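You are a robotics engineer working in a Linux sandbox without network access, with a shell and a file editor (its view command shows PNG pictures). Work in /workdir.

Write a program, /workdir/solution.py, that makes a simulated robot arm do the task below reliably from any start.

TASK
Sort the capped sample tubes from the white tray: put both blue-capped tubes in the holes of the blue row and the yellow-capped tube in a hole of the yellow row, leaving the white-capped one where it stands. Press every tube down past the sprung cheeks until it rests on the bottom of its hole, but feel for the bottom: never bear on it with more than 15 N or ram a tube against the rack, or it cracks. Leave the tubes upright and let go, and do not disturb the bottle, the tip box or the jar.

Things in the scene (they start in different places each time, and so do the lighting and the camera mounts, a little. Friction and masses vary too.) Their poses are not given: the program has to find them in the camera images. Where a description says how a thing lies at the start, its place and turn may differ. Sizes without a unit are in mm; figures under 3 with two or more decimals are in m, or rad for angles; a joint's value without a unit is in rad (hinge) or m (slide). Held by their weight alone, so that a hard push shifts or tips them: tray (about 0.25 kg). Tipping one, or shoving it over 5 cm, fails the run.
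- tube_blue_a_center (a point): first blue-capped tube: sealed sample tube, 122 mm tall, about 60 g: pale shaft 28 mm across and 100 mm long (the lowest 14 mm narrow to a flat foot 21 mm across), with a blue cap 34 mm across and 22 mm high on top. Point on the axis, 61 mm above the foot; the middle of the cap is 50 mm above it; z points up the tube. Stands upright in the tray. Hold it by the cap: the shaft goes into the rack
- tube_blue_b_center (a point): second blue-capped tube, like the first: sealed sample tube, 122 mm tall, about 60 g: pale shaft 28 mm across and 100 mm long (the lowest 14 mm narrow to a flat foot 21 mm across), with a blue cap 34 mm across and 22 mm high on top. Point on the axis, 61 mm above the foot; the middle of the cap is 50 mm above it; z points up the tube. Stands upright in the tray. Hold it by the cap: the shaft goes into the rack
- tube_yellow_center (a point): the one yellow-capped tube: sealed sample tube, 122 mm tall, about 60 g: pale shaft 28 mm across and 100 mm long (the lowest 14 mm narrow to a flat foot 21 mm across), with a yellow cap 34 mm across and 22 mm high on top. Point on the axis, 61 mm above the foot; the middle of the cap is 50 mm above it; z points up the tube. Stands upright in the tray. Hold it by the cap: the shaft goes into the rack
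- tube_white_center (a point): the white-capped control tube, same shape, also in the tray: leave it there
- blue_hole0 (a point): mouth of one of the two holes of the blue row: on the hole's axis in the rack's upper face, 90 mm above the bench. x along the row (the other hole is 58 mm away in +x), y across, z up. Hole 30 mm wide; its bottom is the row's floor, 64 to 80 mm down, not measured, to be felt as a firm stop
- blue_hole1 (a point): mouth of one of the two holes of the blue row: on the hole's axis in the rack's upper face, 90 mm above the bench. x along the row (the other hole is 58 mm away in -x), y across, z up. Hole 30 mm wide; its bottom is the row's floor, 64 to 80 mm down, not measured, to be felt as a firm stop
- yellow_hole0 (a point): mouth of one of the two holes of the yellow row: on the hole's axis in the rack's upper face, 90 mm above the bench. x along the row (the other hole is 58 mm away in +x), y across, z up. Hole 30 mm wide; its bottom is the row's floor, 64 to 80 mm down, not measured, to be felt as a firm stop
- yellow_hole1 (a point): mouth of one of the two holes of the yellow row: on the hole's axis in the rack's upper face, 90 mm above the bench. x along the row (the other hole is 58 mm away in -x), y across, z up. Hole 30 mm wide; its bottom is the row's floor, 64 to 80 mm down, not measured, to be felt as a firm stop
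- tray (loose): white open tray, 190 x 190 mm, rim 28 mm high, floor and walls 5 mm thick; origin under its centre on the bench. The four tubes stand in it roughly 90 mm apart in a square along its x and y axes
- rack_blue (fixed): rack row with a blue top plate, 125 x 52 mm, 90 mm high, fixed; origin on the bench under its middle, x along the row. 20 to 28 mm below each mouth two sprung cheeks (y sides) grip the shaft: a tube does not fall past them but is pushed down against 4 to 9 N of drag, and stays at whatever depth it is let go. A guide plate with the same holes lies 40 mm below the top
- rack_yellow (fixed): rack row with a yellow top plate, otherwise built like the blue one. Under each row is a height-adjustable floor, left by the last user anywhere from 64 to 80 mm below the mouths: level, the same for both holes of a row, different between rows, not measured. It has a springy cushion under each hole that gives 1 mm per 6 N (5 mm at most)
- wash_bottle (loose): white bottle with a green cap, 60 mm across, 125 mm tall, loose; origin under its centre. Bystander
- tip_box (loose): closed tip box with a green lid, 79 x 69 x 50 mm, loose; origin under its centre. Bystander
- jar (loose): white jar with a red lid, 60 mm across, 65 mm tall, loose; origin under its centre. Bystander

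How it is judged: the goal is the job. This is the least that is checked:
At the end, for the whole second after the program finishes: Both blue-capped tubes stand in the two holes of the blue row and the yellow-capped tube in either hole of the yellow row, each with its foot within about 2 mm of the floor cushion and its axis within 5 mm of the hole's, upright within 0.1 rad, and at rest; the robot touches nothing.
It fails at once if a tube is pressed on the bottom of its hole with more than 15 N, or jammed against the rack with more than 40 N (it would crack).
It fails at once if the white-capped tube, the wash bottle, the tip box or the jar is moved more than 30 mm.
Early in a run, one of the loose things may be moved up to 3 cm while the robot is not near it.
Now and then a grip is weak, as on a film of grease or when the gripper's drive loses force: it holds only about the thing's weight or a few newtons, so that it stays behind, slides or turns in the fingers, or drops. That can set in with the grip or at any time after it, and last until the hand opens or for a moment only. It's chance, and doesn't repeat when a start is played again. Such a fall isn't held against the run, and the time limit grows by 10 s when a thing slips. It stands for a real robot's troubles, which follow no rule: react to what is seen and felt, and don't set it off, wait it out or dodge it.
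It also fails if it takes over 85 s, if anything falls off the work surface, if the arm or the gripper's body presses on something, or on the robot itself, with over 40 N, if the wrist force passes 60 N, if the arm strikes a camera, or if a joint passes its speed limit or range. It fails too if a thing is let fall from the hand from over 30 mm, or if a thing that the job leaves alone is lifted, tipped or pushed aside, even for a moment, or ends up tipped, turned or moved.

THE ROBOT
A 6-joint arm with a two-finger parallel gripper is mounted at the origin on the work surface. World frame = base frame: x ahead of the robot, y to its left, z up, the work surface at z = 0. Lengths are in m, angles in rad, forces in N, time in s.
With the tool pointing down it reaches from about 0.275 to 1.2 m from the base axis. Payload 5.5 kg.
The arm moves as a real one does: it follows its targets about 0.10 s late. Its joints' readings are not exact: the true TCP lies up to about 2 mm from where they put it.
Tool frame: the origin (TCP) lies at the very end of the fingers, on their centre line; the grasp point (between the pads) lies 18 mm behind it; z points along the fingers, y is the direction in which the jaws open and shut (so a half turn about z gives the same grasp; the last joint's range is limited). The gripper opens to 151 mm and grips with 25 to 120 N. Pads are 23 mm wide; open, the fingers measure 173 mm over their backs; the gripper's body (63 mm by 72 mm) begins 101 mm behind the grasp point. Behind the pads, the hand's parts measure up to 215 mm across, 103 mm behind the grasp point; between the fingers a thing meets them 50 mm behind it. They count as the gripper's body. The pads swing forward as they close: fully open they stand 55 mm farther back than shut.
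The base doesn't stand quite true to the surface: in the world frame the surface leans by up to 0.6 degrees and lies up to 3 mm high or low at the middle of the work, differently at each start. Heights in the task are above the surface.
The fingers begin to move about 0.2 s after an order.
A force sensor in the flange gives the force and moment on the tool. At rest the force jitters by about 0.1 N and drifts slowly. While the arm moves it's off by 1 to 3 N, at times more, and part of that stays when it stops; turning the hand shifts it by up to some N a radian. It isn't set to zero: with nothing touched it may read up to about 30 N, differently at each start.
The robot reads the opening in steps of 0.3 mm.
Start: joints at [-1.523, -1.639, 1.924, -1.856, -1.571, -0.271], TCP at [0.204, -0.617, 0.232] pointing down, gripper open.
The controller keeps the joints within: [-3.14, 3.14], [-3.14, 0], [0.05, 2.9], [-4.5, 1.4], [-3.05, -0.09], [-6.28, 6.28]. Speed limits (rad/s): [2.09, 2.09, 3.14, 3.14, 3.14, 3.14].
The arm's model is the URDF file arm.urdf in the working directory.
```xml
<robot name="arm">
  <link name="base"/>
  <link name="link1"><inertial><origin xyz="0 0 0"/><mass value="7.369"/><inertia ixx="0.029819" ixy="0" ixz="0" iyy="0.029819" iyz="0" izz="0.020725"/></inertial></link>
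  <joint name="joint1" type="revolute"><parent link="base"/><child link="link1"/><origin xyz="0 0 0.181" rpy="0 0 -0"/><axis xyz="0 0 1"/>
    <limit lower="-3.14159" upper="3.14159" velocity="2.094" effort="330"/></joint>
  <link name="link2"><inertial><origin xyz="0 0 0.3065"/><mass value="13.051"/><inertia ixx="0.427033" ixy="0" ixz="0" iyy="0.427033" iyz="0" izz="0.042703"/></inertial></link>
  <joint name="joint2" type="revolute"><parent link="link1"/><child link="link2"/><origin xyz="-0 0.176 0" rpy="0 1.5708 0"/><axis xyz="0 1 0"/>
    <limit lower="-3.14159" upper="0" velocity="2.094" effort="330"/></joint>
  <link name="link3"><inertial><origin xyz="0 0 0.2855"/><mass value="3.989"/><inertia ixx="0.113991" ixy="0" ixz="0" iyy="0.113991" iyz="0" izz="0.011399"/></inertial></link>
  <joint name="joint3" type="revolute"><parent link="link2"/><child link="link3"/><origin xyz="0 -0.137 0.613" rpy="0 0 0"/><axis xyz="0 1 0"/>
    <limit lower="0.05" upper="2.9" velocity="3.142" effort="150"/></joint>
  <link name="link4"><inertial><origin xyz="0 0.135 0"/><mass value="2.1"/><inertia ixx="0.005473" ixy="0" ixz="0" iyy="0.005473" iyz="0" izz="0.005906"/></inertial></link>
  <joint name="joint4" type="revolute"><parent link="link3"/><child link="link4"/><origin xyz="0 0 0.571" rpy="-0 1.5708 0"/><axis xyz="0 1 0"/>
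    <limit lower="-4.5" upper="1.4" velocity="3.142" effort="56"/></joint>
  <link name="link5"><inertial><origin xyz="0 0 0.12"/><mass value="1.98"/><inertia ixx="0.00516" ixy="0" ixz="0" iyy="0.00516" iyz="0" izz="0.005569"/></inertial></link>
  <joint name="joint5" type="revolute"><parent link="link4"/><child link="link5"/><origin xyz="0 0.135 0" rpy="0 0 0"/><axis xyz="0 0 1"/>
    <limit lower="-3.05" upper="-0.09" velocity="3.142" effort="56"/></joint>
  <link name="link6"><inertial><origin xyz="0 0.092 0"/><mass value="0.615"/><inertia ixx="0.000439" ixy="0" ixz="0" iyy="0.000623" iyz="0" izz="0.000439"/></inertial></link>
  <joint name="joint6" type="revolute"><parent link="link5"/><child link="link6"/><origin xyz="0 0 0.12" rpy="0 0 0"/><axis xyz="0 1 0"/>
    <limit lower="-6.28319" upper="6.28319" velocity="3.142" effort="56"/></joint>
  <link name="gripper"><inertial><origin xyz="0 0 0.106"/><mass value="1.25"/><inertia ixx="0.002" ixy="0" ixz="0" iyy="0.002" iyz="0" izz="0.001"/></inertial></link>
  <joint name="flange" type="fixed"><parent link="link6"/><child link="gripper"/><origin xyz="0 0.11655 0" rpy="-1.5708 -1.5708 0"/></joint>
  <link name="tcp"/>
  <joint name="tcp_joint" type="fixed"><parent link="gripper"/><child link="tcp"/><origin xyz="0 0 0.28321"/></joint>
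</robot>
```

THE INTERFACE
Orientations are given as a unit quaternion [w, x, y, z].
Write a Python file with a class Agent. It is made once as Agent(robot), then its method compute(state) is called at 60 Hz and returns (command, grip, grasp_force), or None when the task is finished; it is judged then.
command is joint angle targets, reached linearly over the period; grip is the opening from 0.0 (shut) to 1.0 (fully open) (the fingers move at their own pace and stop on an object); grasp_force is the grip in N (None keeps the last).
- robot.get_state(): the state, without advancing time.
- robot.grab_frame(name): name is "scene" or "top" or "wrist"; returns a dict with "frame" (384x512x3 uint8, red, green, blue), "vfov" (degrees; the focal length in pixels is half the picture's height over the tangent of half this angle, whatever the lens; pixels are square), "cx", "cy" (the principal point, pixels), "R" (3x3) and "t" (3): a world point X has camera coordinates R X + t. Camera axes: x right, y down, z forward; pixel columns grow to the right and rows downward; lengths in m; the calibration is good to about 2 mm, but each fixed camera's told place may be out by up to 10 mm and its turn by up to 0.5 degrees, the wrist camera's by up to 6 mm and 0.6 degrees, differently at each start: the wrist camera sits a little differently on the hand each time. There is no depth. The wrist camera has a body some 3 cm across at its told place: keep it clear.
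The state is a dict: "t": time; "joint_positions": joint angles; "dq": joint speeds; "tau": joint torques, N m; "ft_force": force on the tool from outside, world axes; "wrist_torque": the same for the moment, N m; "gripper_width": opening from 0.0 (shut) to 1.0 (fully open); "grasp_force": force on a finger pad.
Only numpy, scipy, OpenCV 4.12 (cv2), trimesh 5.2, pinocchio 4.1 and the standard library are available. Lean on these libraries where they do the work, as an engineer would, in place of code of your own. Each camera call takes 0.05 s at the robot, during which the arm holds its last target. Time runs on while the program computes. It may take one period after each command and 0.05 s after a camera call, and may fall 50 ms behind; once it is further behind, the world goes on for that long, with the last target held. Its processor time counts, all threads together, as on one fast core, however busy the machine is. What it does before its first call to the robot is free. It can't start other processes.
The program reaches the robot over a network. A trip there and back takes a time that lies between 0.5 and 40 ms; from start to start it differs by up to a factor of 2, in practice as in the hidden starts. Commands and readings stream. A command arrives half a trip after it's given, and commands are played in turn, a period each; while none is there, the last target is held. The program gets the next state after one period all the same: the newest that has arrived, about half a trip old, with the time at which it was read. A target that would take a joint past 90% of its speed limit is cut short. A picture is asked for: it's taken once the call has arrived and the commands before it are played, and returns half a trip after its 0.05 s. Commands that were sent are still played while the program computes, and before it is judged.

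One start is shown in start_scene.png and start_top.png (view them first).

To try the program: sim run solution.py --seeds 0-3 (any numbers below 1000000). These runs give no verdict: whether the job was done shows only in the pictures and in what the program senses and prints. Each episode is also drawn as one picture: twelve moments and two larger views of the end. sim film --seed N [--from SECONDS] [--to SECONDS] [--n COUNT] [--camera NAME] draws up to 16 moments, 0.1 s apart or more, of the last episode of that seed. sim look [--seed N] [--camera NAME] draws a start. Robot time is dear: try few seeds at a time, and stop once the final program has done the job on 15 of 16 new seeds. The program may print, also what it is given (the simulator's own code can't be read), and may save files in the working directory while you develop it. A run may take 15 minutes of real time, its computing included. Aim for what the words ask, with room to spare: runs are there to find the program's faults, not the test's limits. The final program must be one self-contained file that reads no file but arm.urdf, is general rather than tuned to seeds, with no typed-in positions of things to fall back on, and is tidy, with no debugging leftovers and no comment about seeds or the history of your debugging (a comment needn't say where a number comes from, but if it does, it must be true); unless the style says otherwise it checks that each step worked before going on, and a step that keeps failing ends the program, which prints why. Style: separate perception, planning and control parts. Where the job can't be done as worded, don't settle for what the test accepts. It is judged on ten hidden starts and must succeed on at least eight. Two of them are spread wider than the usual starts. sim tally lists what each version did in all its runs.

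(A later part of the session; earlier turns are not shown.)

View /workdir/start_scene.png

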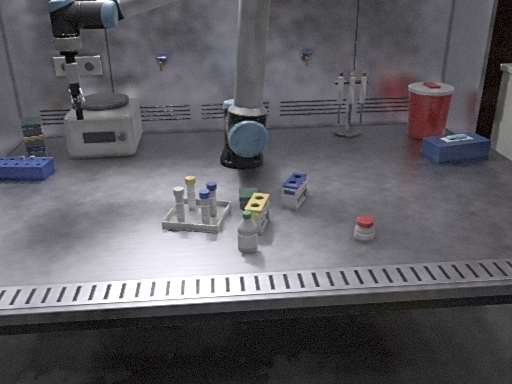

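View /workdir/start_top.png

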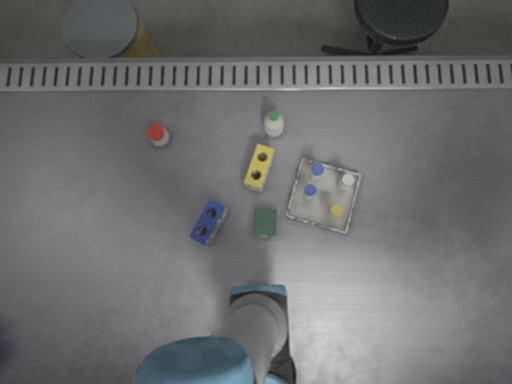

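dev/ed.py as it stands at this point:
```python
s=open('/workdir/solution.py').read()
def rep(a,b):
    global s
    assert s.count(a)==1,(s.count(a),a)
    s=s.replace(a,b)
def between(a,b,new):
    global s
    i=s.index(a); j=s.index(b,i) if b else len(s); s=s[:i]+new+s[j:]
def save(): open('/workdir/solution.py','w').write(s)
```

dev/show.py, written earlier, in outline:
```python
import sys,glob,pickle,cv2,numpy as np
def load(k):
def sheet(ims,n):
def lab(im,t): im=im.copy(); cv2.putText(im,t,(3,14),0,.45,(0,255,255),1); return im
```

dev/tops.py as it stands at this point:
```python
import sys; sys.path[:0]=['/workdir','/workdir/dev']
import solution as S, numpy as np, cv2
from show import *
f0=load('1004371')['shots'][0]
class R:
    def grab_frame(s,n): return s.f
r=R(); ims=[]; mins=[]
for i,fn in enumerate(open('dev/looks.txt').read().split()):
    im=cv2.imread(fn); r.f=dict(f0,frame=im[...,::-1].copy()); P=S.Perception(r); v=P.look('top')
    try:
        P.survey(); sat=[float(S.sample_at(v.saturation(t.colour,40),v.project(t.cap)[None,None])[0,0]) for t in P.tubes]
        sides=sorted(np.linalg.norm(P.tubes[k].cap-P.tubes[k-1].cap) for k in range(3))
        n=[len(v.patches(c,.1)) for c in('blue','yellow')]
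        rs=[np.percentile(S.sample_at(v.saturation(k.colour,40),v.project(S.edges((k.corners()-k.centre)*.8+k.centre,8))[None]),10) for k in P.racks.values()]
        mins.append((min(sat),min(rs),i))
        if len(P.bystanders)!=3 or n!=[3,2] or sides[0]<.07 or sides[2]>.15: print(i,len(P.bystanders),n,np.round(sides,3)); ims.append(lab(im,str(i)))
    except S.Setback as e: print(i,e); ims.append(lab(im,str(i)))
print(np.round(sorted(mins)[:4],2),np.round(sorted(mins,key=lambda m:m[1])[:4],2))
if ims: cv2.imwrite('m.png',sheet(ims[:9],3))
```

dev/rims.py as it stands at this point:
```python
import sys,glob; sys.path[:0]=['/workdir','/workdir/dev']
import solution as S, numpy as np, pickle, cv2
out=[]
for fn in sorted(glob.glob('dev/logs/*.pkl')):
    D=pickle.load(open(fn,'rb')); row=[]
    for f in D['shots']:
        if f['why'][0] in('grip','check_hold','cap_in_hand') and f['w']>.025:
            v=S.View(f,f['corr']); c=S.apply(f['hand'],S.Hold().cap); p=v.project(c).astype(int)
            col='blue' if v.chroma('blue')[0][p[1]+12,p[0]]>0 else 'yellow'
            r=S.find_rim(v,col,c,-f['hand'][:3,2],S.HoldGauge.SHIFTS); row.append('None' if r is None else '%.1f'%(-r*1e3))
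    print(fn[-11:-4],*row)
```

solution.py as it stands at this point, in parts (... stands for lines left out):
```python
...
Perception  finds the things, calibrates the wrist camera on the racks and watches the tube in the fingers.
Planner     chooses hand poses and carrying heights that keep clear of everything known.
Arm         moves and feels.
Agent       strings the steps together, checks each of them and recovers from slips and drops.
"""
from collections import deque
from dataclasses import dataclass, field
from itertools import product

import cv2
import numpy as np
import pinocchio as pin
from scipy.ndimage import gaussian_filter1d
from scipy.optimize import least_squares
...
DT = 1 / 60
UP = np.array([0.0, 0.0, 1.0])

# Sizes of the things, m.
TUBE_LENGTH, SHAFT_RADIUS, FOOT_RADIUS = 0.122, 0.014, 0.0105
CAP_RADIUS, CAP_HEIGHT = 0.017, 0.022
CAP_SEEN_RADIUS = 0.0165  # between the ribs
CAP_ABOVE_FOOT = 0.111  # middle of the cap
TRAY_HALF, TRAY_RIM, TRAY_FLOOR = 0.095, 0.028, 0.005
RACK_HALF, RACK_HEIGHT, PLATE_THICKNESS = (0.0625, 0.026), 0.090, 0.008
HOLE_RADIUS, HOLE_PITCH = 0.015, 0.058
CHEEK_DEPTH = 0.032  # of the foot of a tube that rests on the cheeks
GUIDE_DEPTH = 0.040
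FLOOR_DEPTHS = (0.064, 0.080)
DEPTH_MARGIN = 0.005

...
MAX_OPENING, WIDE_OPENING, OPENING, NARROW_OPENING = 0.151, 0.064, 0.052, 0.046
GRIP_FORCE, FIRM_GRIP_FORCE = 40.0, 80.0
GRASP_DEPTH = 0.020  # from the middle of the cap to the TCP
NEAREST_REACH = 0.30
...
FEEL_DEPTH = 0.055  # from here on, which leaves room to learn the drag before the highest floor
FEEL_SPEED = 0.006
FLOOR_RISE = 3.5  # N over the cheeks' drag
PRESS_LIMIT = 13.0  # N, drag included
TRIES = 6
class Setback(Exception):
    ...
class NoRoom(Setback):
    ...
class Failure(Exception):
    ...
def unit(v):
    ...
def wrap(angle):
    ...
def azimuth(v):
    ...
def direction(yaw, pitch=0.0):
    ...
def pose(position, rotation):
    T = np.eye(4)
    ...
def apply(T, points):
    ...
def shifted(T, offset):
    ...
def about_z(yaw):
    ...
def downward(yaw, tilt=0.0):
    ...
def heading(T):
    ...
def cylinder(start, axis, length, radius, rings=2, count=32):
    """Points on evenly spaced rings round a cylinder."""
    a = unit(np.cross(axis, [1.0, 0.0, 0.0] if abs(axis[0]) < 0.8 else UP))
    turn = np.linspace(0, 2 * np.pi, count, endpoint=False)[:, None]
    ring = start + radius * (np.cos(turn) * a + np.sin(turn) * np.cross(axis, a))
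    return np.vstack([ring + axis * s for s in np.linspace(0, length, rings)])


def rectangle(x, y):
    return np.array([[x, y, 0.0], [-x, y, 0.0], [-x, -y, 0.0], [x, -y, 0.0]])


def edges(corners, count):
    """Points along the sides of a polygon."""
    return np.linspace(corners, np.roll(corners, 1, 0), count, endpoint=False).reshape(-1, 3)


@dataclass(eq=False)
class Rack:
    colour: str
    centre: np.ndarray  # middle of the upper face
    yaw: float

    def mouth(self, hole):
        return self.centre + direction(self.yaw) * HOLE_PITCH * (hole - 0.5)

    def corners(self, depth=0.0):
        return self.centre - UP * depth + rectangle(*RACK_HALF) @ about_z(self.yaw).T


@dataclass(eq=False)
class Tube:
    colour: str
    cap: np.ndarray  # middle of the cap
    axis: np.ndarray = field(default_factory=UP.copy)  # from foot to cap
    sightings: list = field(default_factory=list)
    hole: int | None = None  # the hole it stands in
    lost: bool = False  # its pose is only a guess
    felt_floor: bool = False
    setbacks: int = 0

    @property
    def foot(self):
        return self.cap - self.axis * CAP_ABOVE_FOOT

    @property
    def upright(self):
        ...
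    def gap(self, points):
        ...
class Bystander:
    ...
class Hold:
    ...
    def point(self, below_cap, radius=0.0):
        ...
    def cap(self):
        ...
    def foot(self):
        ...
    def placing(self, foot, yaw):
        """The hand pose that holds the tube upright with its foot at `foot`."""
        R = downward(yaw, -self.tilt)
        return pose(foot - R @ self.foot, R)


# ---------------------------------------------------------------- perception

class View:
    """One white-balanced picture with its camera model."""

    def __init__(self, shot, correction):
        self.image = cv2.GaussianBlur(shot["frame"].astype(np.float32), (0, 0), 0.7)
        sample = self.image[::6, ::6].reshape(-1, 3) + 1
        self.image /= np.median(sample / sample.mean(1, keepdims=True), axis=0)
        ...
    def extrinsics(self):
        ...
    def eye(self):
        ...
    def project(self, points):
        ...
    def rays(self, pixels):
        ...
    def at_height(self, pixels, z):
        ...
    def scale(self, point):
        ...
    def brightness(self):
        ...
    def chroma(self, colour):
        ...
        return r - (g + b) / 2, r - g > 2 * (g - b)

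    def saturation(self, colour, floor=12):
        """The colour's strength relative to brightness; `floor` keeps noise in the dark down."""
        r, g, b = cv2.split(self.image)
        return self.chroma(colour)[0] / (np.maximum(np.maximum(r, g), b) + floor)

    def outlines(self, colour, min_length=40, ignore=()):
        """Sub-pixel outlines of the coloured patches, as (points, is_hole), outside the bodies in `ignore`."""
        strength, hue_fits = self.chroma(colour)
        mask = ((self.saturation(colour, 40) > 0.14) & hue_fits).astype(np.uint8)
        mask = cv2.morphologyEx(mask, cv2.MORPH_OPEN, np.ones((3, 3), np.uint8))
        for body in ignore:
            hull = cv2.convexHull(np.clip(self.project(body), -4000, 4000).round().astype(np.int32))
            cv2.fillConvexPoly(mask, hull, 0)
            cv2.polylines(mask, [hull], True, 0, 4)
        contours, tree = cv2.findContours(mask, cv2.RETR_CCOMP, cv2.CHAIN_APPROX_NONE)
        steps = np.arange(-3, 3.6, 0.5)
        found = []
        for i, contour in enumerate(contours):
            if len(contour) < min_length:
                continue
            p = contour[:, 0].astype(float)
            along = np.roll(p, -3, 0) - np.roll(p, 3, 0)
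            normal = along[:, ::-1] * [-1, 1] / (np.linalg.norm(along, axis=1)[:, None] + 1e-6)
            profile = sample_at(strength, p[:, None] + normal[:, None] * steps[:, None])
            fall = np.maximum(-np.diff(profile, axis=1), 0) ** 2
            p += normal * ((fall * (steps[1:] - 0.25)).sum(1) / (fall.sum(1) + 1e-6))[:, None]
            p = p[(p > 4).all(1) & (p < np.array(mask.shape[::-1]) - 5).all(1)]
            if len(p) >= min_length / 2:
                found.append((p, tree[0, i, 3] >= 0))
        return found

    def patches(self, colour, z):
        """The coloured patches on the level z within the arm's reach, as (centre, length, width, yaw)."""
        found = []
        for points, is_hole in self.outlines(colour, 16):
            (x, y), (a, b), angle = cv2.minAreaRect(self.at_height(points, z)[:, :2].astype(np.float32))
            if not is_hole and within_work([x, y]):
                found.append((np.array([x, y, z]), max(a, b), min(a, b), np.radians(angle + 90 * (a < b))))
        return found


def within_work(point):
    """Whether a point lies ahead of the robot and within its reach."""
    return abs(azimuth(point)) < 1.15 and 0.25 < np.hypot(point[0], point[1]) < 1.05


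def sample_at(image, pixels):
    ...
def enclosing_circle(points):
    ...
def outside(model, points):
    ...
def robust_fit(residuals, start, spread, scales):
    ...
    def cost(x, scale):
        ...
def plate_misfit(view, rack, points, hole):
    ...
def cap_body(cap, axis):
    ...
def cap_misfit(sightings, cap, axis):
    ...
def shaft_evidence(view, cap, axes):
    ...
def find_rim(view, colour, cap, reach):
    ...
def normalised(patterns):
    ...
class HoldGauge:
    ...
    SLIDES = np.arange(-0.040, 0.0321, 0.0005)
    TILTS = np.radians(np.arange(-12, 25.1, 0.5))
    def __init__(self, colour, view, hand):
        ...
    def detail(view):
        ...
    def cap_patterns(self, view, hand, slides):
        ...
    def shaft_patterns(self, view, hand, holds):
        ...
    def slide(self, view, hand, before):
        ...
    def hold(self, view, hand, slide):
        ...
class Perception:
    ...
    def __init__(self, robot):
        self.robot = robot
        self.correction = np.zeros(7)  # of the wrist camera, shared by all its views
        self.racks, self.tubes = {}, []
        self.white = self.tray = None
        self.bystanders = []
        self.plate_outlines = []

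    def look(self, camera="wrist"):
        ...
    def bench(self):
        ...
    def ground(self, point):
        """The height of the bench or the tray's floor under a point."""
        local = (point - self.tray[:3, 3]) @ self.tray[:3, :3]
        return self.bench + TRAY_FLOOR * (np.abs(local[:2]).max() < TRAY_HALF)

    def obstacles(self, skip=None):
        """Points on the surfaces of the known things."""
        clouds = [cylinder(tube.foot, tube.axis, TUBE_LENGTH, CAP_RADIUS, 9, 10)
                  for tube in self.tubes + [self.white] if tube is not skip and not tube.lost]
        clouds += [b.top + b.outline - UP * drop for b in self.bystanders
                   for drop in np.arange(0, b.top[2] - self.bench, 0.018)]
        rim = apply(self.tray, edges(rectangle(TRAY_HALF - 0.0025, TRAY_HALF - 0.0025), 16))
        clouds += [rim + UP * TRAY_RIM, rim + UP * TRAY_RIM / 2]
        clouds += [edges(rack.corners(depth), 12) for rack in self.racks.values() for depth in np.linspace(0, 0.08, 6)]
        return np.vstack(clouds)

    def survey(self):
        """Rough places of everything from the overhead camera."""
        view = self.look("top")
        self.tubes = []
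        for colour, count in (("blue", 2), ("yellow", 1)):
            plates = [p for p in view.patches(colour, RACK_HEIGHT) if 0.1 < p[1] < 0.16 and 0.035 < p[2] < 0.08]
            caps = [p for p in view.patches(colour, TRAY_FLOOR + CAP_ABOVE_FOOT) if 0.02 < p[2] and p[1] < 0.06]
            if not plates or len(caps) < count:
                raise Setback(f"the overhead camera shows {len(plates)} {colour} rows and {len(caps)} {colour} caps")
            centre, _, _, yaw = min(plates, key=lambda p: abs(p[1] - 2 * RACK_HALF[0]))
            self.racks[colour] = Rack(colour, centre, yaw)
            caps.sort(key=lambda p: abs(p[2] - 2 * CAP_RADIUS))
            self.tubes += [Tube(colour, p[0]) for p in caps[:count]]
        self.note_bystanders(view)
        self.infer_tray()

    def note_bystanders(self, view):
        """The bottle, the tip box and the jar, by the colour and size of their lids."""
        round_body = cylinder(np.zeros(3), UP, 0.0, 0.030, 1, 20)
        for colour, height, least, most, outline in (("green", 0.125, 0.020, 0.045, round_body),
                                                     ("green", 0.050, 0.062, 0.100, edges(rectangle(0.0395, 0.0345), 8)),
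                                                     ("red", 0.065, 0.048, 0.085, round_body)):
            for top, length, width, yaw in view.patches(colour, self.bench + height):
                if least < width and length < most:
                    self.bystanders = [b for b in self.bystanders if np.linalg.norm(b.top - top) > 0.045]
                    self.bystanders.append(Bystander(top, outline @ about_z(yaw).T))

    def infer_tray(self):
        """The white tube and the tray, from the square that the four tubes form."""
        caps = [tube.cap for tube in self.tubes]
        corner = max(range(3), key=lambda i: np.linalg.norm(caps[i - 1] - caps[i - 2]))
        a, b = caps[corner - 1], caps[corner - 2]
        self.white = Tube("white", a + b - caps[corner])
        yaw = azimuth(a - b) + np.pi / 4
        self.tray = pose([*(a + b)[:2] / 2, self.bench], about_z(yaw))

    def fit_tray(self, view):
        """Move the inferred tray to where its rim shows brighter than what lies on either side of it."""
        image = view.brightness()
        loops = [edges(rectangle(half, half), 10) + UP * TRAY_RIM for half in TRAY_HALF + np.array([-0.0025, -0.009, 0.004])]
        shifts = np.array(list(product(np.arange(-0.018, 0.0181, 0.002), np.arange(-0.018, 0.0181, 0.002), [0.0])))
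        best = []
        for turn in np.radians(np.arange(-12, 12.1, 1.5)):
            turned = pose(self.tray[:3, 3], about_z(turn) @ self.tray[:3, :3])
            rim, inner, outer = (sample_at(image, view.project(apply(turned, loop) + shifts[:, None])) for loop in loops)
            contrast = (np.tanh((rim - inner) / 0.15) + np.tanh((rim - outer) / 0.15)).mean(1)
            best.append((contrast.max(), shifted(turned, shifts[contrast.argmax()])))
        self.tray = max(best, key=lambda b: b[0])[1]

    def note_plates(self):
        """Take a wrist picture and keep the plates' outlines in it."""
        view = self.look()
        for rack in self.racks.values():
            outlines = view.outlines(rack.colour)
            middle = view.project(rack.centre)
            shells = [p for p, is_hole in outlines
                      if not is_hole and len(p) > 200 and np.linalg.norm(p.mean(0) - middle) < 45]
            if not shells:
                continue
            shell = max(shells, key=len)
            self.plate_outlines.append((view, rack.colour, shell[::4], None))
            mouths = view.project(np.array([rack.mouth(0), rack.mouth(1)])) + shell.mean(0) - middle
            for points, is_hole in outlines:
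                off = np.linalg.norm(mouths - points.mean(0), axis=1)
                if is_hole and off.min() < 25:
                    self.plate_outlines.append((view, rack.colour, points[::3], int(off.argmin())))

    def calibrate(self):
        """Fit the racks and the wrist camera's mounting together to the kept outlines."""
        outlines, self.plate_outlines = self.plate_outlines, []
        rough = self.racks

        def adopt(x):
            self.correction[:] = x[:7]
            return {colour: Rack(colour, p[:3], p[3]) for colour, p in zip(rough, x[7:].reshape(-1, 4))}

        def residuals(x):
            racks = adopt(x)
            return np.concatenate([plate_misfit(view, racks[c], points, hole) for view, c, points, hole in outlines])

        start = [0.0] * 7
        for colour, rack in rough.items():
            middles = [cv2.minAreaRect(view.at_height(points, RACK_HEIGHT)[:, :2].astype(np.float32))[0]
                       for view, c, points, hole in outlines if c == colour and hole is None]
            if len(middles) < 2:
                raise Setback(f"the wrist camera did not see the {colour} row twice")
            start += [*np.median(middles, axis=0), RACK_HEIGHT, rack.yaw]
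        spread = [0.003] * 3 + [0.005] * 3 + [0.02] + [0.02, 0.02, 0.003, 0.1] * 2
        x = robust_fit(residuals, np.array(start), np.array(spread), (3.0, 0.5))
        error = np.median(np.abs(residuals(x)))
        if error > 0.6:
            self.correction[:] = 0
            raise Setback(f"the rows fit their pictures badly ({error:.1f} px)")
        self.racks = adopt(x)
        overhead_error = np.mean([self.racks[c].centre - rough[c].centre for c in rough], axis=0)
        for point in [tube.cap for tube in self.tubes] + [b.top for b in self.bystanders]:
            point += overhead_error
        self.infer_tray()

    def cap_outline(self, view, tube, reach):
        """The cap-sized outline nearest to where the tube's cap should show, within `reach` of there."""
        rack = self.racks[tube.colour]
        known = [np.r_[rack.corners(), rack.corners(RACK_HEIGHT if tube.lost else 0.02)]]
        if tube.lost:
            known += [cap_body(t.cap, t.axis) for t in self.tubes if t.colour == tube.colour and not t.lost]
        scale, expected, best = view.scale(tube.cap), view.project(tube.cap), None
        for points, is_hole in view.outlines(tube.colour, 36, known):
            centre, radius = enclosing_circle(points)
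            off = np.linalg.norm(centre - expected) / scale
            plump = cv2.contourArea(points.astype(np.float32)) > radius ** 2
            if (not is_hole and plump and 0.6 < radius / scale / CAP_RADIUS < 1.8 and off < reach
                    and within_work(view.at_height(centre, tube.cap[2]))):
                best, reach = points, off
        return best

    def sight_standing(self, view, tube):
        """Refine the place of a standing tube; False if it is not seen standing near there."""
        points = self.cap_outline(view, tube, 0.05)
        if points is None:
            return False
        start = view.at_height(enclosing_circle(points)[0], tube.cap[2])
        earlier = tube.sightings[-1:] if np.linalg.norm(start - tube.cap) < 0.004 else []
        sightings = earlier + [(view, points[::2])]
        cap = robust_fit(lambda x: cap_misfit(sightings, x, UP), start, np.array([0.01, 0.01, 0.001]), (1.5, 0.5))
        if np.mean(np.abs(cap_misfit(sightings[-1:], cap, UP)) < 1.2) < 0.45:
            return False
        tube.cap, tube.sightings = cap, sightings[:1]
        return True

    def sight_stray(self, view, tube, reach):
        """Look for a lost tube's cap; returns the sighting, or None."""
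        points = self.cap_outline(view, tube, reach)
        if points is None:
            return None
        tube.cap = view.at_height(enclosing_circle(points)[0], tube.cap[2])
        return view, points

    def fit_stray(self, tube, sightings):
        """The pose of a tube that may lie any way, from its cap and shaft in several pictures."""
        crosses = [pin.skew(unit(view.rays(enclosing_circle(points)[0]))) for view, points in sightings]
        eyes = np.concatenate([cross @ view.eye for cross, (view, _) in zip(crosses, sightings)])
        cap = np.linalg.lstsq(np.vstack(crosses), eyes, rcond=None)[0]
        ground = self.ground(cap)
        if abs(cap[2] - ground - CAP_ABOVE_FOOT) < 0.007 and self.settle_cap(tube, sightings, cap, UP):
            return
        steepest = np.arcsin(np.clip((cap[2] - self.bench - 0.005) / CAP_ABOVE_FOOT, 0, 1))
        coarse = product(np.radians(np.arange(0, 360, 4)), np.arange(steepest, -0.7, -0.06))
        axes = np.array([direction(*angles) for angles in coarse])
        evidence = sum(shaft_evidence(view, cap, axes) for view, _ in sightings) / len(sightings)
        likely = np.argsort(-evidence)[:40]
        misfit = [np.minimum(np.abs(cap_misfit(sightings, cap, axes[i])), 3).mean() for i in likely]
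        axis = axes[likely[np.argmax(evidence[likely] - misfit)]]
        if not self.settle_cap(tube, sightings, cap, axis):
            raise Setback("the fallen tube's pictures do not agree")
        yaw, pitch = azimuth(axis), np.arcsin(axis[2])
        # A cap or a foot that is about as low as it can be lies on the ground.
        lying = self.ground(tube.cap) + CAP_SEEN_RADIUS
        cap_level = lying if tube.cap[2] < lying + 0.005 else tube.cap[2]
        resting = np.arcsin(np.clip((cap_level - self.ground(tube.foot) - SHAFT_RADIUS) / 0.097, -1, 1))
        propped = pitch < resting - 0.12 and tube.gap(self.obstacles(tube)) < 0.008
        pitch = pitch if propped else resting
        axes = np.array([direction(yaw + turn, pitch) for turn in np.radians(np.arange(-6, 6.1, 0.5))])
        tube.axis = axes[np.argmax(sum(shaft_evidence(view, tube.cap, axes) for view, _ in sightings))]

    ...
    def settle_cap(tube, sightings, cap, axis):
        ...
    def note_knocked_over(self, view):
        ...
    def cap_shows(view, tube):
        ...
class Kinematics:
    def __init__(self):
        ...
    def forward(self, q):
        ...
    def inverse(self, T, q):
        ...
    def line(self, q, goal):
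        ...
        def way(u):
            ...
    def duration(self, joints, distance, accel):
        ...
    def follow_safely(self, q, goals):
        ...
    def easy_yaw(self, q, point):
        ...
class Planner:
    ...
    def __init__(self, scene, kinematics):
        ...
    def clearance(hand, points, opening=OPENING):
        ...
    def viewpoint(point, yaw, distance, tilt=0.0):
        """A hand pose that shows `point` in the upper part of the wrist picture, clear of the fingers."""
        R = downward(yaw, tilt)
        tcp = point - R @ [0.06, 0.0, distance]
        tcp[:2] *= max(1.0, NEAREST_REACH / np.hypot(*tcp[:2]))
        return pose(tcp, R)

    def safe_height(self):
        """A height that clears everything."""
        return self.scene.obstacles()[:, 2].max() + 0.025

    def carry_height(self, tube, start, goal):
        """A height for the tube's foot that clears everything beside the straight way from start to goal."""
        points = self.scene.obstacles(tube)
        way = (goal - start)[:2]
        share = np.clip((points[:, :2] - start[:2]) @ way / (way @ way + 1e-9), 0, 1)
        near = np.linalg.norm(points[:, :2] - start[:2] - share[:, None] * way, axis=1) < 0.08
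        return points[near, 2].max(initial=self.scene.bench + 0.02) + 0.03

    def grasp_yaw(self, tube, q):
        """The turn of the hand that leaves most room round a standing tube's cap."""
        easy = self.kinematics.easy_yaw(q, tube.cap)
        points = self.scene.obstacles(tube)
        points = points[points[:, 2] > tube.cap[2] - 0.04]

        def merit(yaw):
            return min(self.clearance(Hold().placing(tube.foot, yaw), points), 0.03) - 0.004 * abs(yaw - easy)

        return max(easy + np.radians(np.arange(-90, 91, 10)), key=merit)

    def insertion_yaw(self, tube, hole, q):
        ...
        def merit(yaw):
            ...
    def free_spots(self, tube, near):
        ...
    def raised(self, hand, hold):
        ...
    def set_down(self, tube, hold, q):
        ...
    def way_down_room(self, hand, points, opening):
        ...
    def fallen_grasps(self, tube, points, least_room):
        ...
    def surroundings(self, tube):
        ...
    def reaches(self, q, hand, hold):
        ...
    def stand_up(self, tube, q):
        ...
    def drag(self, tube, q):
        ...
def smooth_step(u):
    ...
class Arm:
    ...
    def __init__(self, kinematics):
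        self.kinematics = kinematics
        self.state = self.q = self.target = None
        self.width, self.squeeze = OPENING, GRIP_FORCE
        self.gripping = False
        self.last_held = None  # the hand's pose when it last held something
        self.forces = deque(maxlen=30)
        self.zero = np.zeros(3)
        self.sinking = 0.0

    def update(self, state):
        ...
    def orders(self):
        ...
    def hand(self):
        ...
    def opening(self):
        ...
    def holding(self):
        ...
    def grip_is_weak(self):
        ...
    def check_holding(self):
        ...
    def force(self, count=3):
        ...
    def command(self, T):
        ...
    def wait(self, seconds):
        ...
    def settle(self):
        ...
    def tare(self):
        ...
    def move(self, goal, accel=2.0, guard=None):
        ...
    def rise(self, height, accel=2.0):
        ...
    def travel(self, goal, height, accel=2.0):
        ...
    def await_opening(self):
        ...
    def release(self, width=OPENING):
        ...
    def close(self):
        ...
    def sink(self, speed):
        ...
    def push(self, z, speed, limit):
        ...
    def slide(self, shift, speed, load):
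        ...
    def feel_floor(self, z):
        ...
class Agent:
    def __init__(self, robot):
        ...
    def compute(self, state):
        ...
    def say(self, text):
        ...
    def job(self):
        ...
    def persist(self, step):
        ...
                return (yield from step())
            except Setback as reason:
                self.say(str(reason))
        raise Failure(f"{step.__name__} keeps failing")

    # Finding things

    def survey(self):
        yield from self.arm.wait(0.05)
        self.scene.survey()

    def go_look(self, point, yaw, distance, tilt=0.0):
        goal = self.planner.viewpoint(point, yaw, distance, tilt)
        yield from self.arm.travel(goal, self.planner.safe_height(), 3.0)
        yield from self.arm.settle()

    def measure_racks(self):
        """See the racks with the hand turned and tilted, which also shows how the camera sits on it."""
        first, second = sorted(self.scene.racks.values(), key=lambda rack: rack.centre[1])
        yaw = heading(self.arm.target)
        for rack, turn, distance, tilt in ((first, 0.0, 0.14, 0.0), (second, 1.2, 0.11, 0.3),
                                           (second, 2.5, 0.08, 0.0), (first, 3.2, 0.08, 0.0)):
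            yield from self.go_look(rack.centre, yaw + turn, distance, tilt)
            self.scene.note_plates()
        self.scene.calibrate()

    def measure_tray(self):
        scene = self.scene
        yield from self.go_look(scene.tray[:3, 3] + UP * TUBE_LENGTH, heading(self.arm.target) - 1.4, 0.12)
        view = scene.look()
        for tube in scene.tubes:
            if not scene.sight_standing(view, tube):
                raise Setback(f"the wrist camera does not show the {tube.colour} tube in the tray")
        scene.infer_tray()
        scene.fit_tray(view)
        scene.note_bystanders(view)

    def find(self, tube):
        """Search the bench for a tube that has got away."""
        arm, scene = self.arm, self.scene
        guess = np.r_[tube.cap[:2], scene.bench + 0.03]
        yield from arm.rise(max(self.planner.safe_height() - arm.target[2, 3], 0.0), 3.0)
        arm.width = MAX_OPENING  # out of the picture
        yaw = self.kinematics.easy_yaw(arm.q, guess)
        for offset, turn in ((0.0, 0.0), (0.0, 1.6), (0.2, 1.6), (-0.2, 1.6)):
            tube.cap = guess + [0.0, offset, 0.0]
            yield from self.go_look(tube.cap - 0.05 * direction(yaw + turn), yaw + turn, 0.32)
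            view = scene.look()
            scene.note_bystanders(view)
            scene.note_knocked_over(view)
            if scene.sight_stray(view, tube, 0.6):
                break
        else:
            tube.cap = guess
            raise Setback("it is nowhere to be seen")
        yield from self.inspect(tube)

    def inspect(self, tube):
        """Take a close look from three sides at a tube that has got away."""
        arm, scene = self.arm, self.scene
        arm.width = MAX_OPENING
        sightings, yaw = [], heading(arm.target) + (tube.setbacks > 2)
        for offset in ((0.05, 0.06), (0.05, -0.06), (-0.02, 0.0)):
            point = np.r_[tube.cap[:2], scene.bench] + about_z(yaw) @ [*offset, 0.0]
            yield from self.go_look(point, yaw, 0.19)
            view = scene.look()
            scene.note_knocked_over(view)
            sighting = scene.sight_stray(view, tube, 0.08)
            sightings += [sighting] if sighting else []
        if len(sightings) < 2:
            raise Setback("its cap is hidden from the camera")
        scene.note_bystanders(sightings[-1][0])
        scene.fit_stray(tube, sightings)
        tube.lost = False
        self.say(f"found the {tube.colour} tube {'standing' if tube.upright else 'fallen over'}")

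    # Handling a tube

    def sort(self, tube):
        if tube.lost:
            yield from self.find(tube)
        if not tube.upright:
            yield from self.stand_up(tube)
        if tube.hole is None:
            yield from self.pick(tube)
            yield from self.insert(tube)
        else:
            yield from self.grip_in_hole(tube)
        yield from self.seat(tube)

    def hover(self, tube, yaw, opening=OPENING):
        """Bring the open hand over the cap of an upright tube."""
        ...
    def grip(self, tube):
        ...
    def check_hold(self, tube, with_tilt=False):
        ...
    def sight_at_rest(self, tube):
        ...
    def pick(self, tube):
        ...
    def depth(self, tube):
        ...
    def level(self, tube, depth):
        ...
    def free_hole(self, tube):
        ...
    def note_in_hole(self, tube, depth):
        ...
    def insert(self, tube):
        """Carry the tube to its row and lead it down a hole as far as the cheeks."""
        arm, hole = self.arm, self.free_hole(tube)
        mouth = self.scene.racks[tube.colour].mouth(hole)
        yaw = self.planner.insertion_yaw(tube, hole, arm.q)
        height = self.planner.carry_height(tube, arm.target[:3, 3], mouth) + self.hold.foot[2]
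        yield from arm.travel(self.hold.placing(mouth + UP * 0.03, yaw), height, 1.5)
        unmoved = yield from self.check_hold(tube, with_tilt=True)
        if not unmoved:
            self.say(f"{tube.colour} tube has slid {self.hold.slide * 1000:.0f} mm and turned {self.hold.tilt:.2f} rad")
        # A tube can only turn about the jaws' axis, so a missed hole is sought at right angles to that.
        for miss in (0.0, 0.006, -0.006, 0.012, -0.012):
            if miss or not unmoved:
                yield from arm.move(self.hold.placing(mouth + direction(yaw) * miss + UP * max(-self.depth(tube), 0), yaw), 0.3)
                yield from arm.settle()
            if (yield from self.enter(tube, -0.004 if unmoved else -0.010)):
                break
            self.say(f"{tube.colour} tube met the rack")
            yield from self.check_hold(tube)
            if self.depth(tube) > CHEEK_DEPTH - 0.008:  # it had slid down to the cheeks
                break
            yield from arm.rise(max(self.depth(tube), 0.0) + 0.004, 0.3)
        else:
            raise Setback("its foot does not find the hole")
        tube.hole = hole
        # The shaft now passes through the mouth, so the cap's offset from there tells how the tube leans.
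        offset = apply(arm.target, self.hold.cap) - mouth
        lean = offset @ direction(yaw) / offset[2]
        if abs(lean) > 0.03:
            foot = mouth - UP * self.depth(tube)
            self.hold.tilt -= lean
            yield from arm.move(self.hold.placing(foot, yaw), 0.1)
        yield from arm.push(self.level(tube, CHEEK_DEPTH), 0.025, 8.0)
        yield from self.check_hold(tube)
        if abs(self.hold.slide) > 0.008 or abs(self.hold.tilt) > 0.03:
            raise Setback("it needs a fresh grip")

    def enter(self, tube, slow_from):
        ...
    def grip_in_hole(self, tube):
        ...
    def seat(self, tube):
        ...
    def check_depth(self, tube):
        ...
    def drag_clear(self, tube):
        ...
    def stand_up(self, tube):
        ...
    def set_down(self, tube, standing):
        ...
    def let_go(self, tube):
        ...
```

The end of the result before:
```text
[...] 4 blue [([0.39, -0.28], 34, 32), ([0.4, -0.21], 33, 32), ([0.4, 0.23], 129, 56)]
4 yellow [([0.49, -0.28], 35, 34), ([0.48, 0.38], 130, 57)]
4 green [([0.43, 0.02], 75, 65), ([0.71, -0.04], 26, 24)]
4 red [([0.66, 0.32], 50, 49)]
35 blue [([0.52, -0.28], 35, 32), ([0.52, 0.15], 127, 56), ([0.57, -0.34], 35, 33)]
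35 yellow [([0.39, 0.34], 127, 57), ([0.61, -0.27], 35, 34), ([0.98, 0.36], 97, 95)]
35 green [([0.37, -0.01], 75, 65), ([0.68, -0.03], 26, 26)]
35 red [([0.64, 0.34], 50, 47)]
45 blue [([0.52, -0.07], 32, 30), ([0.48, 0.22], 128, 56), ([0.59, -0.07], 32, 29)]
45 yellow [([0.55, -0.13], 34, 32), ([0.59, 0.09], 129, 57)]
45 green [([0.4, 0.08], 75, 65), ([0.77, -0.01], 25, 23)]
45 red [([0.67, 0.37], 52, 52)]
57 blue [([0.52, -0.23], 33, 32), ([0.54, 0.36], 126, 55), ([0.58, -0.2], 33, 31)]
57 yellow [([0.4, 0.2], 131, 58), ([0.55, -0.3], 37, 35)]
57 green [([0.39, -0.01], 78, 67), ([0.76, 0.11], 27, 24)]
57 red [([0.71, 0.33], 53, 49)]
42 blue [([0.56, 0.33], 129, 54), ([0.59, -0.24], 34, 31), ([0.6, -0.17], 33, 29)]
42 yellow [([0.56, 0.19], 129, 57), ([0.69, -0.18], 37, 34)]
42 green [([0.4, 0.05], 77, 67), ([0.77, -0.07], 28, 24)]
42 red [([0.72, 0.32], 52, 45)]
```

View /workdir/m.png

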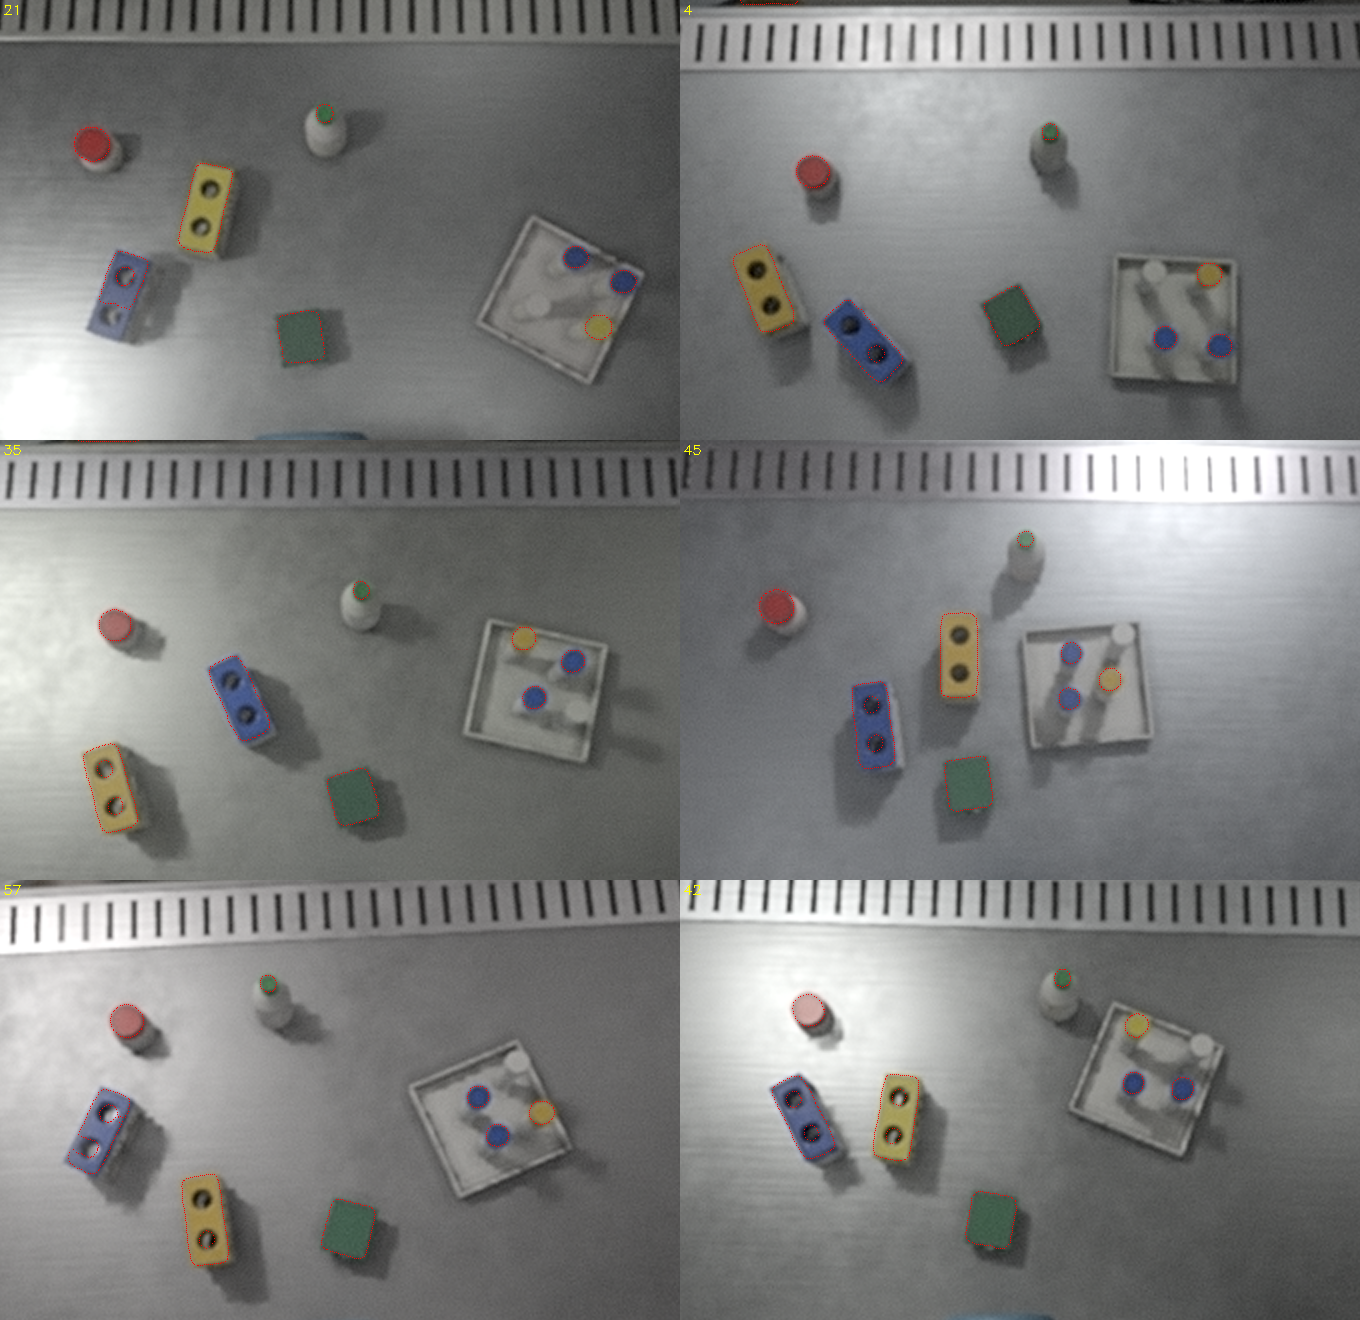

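```bash
cd /workdir; python - <<'E'
import sys; sys.path.insert(0,'dev')
import ed
from ed import *
rep("from itertools import product","from itertools import combinations, product")
rep("TRIES = 6\n","COLOUR_LEVELS = (0.14, 0.095, 0.06)  # least saturation of a patch; the lower ones are for glare\nTRIES = 6\n")
rep("def outlines(self, colour, min_length=40, ignore=()):","def outlines(self, colour, level, min_length=36, ignore=()):")
rep("self.saturation(colour, 40) > 0.14","self.saturation(colour, 40) > level")
rep("(np.maximum(np.maximum(r, g), b) + floor)","(np.minimum(np.maximum(np.maximum(r, g), b), 160) + floor)")
between("    def patches(self, colour, z):","def within_work",'''    def footprint(self, points, z):
        """The rectangle round an outline on the level z."""
        (x, y), (a, b), angle = cv2.minAreaRect(self.at_height(points, z)[:, :2].astype(np.float32))
        return Patch(np.array([x, y, z]), np.array([max(a, b), min(a, b)]), np.radians(angle + 90 * (a < b)))

    def patches(self, colour, z, size, tolerance):
        """The coloured patches of about that size on the level z within the arm's reach, the likeliest first."""
        found = []
        for level in COLOUR_LEVELS:
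            for points, is_hole in self.outlines(colour, level, 16):
                patch = self.footprint(points, z)
                if (not is_hole and within_work(patch.centre) and patch.misfit(size) < tolerance
                        and all(np.linalg.norm(patch.centre - p.centre) > size[1] for p in found)):
                    found.append(patch)
        return sorted(found, key=lambda p: p.misfit(size))


''')
rep('''class View:''','''@dataclass
class Patch:
    centre: np.ndarray
    size: np.ndarray  # length and width
    yaw: float

    def misfit(self, size):
        return np.abs(self.size - size).max()


class View:''')
rep("RACK_HALF, RACK_HEIGHT, PLATE_THICKNESS = (0.0625, 0.026), 0.090, 0.008","RACK_SIZE, RACK_HEIGHT, PLATE_THICKNESS = (0.125, 0.052), 0.090, 0.008")
rep("TRAY_HALF, TRAY_RIM, TRAY_FLOOR = 0.095, 0.028, 0.005","TRAY_SIZE, TRAY_RIM, TRAY_WALL = 0.190, 0.028, 0.005")
ed.s=ed.s.replace("TRAY_FLOOR","TRAY_WALL")
rep('''def rectangle(x, y):
    return np.array([[x, y, 0.0], [-x, y, 0.0], [-x, -y, 0.0], [x, -y, 0.0]])''','''def rectangle(length, width):
    return np.array([[1, 1, 0], [-1, 1, 0], [-1, -1, 0], [1, -1, 0]]) * [length / 2, width / 2, 0]


def square_grid(reach, step):
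    steps = np.arange(-reach, reach + step / 2, step)
    return np.array(list(product(steps, steps, [0.0])))''')
rep("rectangle(*RACK_HALF)","rectangle(*RACK_SIZE)")
rep(".max() < TRAY_HALF)",".max() < TRAY_SIZE / 2)")
rep("rectangle(TRAY_HALF - 0.0025, TRAY_HALF - 0.0025)","rectangle(TRAY_SIZE - TRAY_WALL, TRAY_SIZE - TRAY_WALL)")
between("    def survey(self):\n        \"\"\"Rough","    def calibrate(self):",'''    def survey(self):
        """Rough places of everything from the overhead camera."""
        view = self.look("top")
        for colour in ("blue", "yellow"):
            plates = view.patches(colour, RACK_HEIGHT, RACK_SIZE, 0.022)
            if not plates:
                raise Setback(f"the overhead camera does not show the {colour} row")
            self.racks[colour] = Rack(colour, plates[0].centre, plates[0].yaw)
        self.find_tubes(view)
        self.note_bystanders(view)

    def find_tubes(self, view):
        """The two blue caps and the yellow one, which stand close together."""
        level = self.bench + TRAY_WALL + CAP_ABOVE_FOOT
        blue, yellow = ([p.centre for p in view.patches(colour, level, (0.036, 0.034), 0.014)] for colour in ("blue", "yellow"))
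        for (a, b), c in product(combinations(blue, 2), yellow):
            if np.ptp([a, b, c], axis=0).max() < TRAY_SIZE:
                self.tubes = [Tube("blue", a), Tube("blue", b), Tube("yellow", c)]
                return
        raise Setback(f"{len(blue)} blue and {len(yellow)} yellow caps are seen, not two and one in a tray")

    def note_bystanders(self, view):
        """The bottle, the tip box and the jar, by the colour and size of their lids."""
        round_body = cylinder(np.zeros(3), UP, 0.0, 0.030, 1, 20)
        for colour, height, lid, outline in (("green", 0.125, (0.028, 0.027), round_body),
                                             ("green", 0.050, (0.079, 0.069), edges(rectangle(0.079, 0.069), 8)),
                                             ("red", 0.065, (0.055, 0.052), round_body)):
            for patch in view.patches(colour, self.bench + height, lid, 0.013)[:1]:
                self.bystanders[height] = Bystander(patch.centre, outline @ about_z(patch.yaw).T)

    def fit_tray(self, view):
        """Find the tray round the tubes: its rim shows brighter than what lies on either side of it."""
        image = view.brightness()
        loops = [edges(rectangle(side, side), 6) + UP * TRAY_RIM for side in TRAY_SIZE - TRAY_WALL + np.array([0, -0.015, 0.015])]
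        tray = pose(np.r_[np.mean([tube.cap[:2] for tube in self.tubes], axis=0), self.bench], np.eye(3))
        for shifts, turns in ((square_grid(0.052, 0.004), np.arange(0, 90, 3)), (square_grid(0.004, 0.001), np.arange(-3, 4))):
            best = []
            for turn in np.radians(turns):
                turned = pose(tray[:3, 3], about_z(turn) @ tray[:3, :3])
                rim, inner, outer = (sample_at(image, view.project(apply(turned, loop) + shifts[:, None])) for loop in loops)
                contrast = (np.tanh((rim - inner) / 0.15) + np.tanh((rim - outer) / 0.15)).mean(1)
                best.append((contrast.max(), shifted(turned, shifts[contrast.argmax()])))
            tray = max(best, key=lambda b: b[0])[1]
        self.tray = tray

    def find_white(self, view):
        """The white cap: the brightest disc of a cap's size at the caps' height in the tray."""
        caps = np.array([tube.cap for tube in self.tubes])
        tops = apply(self.tray, square_grid(0.075, 0.0015))
        tops[:, 2] = caps[:, 2].mean() + CAP_HEIGHT / 2
        tops = tops[np.linalg.norm(tops[:, None] - caps, axis=2).min(1) > 0.04]
        image = view.brightness()
        inner, outer = (sample_at(image, view.project(tops[:, None] + cylinder(np.zeros(3), UP, 0.0, radius, 1, 24)))
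                        for radius in (CAP_SEEN_RADIUS - 0.003, CAP_SEEN_RADIUS + 0.001))
        merit = np.tanh((inner - outer) / 0.06).mean(1) - 3 * inner.std(1)
        self.dbg = merit.max(), merit[np.linalg.norm(tops - tops[merit.argmax()], axis=1) > .012].max()
        self.white = Tube("white", tops[merit.argmax()] - UP * CAP_HEIGHT / 2)

    def note_plates(self):
        """Take a wrist picture and keep the outlines of the plates that show whole in it."""
        view = self.look()
        for rack in self.racks.values():
            for level in COLOUR_LEVELS:
                outlines = view.outlines(rack.colour, level)
                shells = [(points, view.footprint(points, RACK_HEIGHT)) for points, is_hole in outlines if not is_hole]
                shells = [(points, patch) for points, patch in shells
                          if patch.misfit(RACK_SIZE) < 0.009 and np.linalg.norm(patch.centre - rack.centre) < 0.05]
                if shells:
                    break
            else:
                continue
            shell, patch = shells[0]
            self.plate_outlines.append((view, rack.colour, shell[::4], None))
            mouths = view.project(np.array([rack.mouth(0), rack.mouth(1)]) + patch.centre - rack.centre)
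            for points, is_hole in outlines:
                off = np.linalg.norm(mouths - points.mean(0), axis=1)
                if is_hole and off.min() < 12:
                    self.plate_outlines.append((view, rack.colour, points[::3], int(off.argmin())))

''')
rep("        self.bystanders = []\n","        self.bystanders = {}  # by their heights\n")
rep("for b in self.bystanders\n","for b in self.bystanders.values()\n")
rep("[b.top for b in self.bystanders]","[b.top for b in self.bystanders.values()]")
rep('''        outlines, self.plate_outlines = self.plate_outlines, []
        rough = self.racks
''','''        outlines, rough = self.plate_outlines, self.racks
''')
rep('''[cv2.minAreaRect(view.at_height(points, RACK_HEIGHT)[:, :2].astype(np.float32))[0]
''','''[view.footprint(points, RACK_HEIGHT).centre
''')
rep("start += [*np.median(middles, axis=0), RACK_HEIGHT, rack.yaw]","start += [*np.median(middles, axis=0), rack.yaw]")
rep("            self.correction[:] = 0\n","            self.correction[:], self.plate_outlines = 0, []\n")
rep('''            point += overhead_error
        self.infer_tray()
''','''            point += overhead_error
''')
rep("def cap_outline(self, view, tube, reach):","def cap_outline(self, view, tube, reach, level):")
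rep("view.outlines(tube.colour, 36, known)","view.outlines(tube.colour, level, ignore=known)")
between("    def sight_standing(self","    def fit_stray(",'''    def sight_standing(self, view, tube):
        """Refine the place of a standing tube; False if it is not seen standing near there."""
        for level in COLOUR_LEVELS:
            points = self.cap_outline(view, tube, 0.045, level)
            if points is None:
                continue
            start = view.at_height(enclosing_circle(points)[0], tube.cap[2])
            earlier = tube.sightings if np.linalg.norm(start - tube.cap) < 0.004 else []
            sightings = earlier + [(view, points[::2])]
            cap = robust_fit(lambda x: cap_misfit(sightings, x, UP), start, np.array([0.01, 0.01, 0.001]), (1.5, 0.5))
            if np.mean(np.abs(cap_misfit(sightings[-1:], cap, UP)) < 1.2) > 0.5:
                tube.cap, tube.sightings = cap, sightings[:1]
                return True
        return False

    def sight_stray(self, view, tube, reach):
        """Look for a lost tube's cap; returns the sighting, or None."""
        for level in COLOUR_LEVELS[:2]:
            points = self.cap_outline(view, tube, reach, level)
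            if points is not None:
                tube.cap = view.at_height(enclosing_circle(points)[0], tube.cap[2])
                return view, points
        return None

''')
between("    def safe_height(self):","    def grasp_yaw",'''    def safe_height(self):
        """A height that clears everything."""
        tops = [tube.cap[2] + CAP_HEIGHT / 2 for tube in self.scene.tubes if not tube.lost]
        return max(tops + [self.scene.bench + TRAY_WALL + TUBE_LENGTH]) + 0.025

''')
rep('''        height = self.planner.carry_height(tube, arm.target[:3, 3], mouth) + self.hold.foot[2]
''','''        height = self.planner.safe_height() + self.hold.foot[2]
''')
between("        yield from self.go_look(scene.tray[:3, 3]","        scene.note_bystanders(view)\n\n    def find",'''        middle = np.mean([tube.cap for tube in scene.tubes], axis=0)
        yaw = heading(self.arm.target) - 1.4
        yield from self.go_look(middle + 0.03 * direction(yaw), yaw, 0.13)
        view = scene.look()
        scene.find_tubes(view)
        for tube in scene.tubes:
            if not scene.sight_standing(view, tube):
                raise Setback(f"the wrist camera does not show a {tube.colour} tube standing in the tray")
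        scene.fit_tray(view)
        scene.find_white(view)
''')
rep("self.width, self.squeeze = OPENING, GRIP_FORCE","self.width, self.squeeze = MAX_OPENING, GRIP_FORCE")
save()
E
cat > dev/trays.py <<'E'
import sys,glob,time; sys.path[:0]=['/workdir','/workdir/dev']
import solution as S, numpy as np, pickle, cv2
from show import *
class R:
    def grab_frame(s,n): return s.f
seen=set(); ims=[]
for fn in sorted(glob.glob('dev/logs/*.pkl'))[::-1][:int(sys.argv[1])]:
    D=pickle.load(open(fn,'rb')); sh=D['shots']; key=round(sh[0]['vfov'],3)
    if key in seen: continue
    seen.add(key); r=R(); P=S.Perception(r)
    r.f=sh[0]; P.survey()
    for f in sh[1:5]: r.f=f; P.note_plates()
    n=[sum(1 for o in P.plate_outlines if o[1]==c and (o[3] is None)==k) for c in('blue','yellow') for k in(1,0)]
    try:
        P.calibrate(); r.f=sh[5]; v=P.look(); P.find_tubes(v)
    except S.Setback as e: print(fn,n,e); continue
    ok=[P.sight_standing(v,t) for t in P.tubes]; t0=time.time(); P.fit_tray(v); P.find_white(v); t0=time.time()-t0; P.note_bystanders(v)
    print(fn[-11:-4],n,ok,np.round(getattr(P,'dbg',0),2),round(t0,2),len(P.bystanders),[np.round((P.racks[c].centre-D['racks'][c][0])*1e3,1) for c in P.racks])
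    im=sh[5]['frame'][...,::-1].copy()
    for p in v.project(np.r_[S.cylinder(P.white.cap+S.UP*.011,S.UP,0,.019,1,12),S.apply(P.tray,S.edges(S.rectangle(.185,.185),8))+S.UP*.028]): cv2.circle(im,tuple(p.round().astype(int).tolist()),1,(0,0,255),-1)
    ims.append(im[:300,100:420])
cv2.imwrite('m.png',sheet(ims,5))
E
OMP_NUM_THREADS=1 python dev/trays.py 99; sed -i 's/n=\[len(v.patches(c,.1)) for c in(.blue.,.yellow.)\]/n=[3,2]/; s/sides\[0\]<.07 or //' dev/tops.py; OMP_NUM_THREADS=1 python dev/tops.py | grep -v '^ *\['; OMP_NUM_THREADS=1 python dev/trays.py 99 >/dev/null
```

View /workdir/m.png

```text
1271767 [3, 5, 4, 8] [True, True, True] [0.84 0.31] 0.23 3 [array([ 0., -0., -0.]), array([ 0. , -0. , -0.1])]
```

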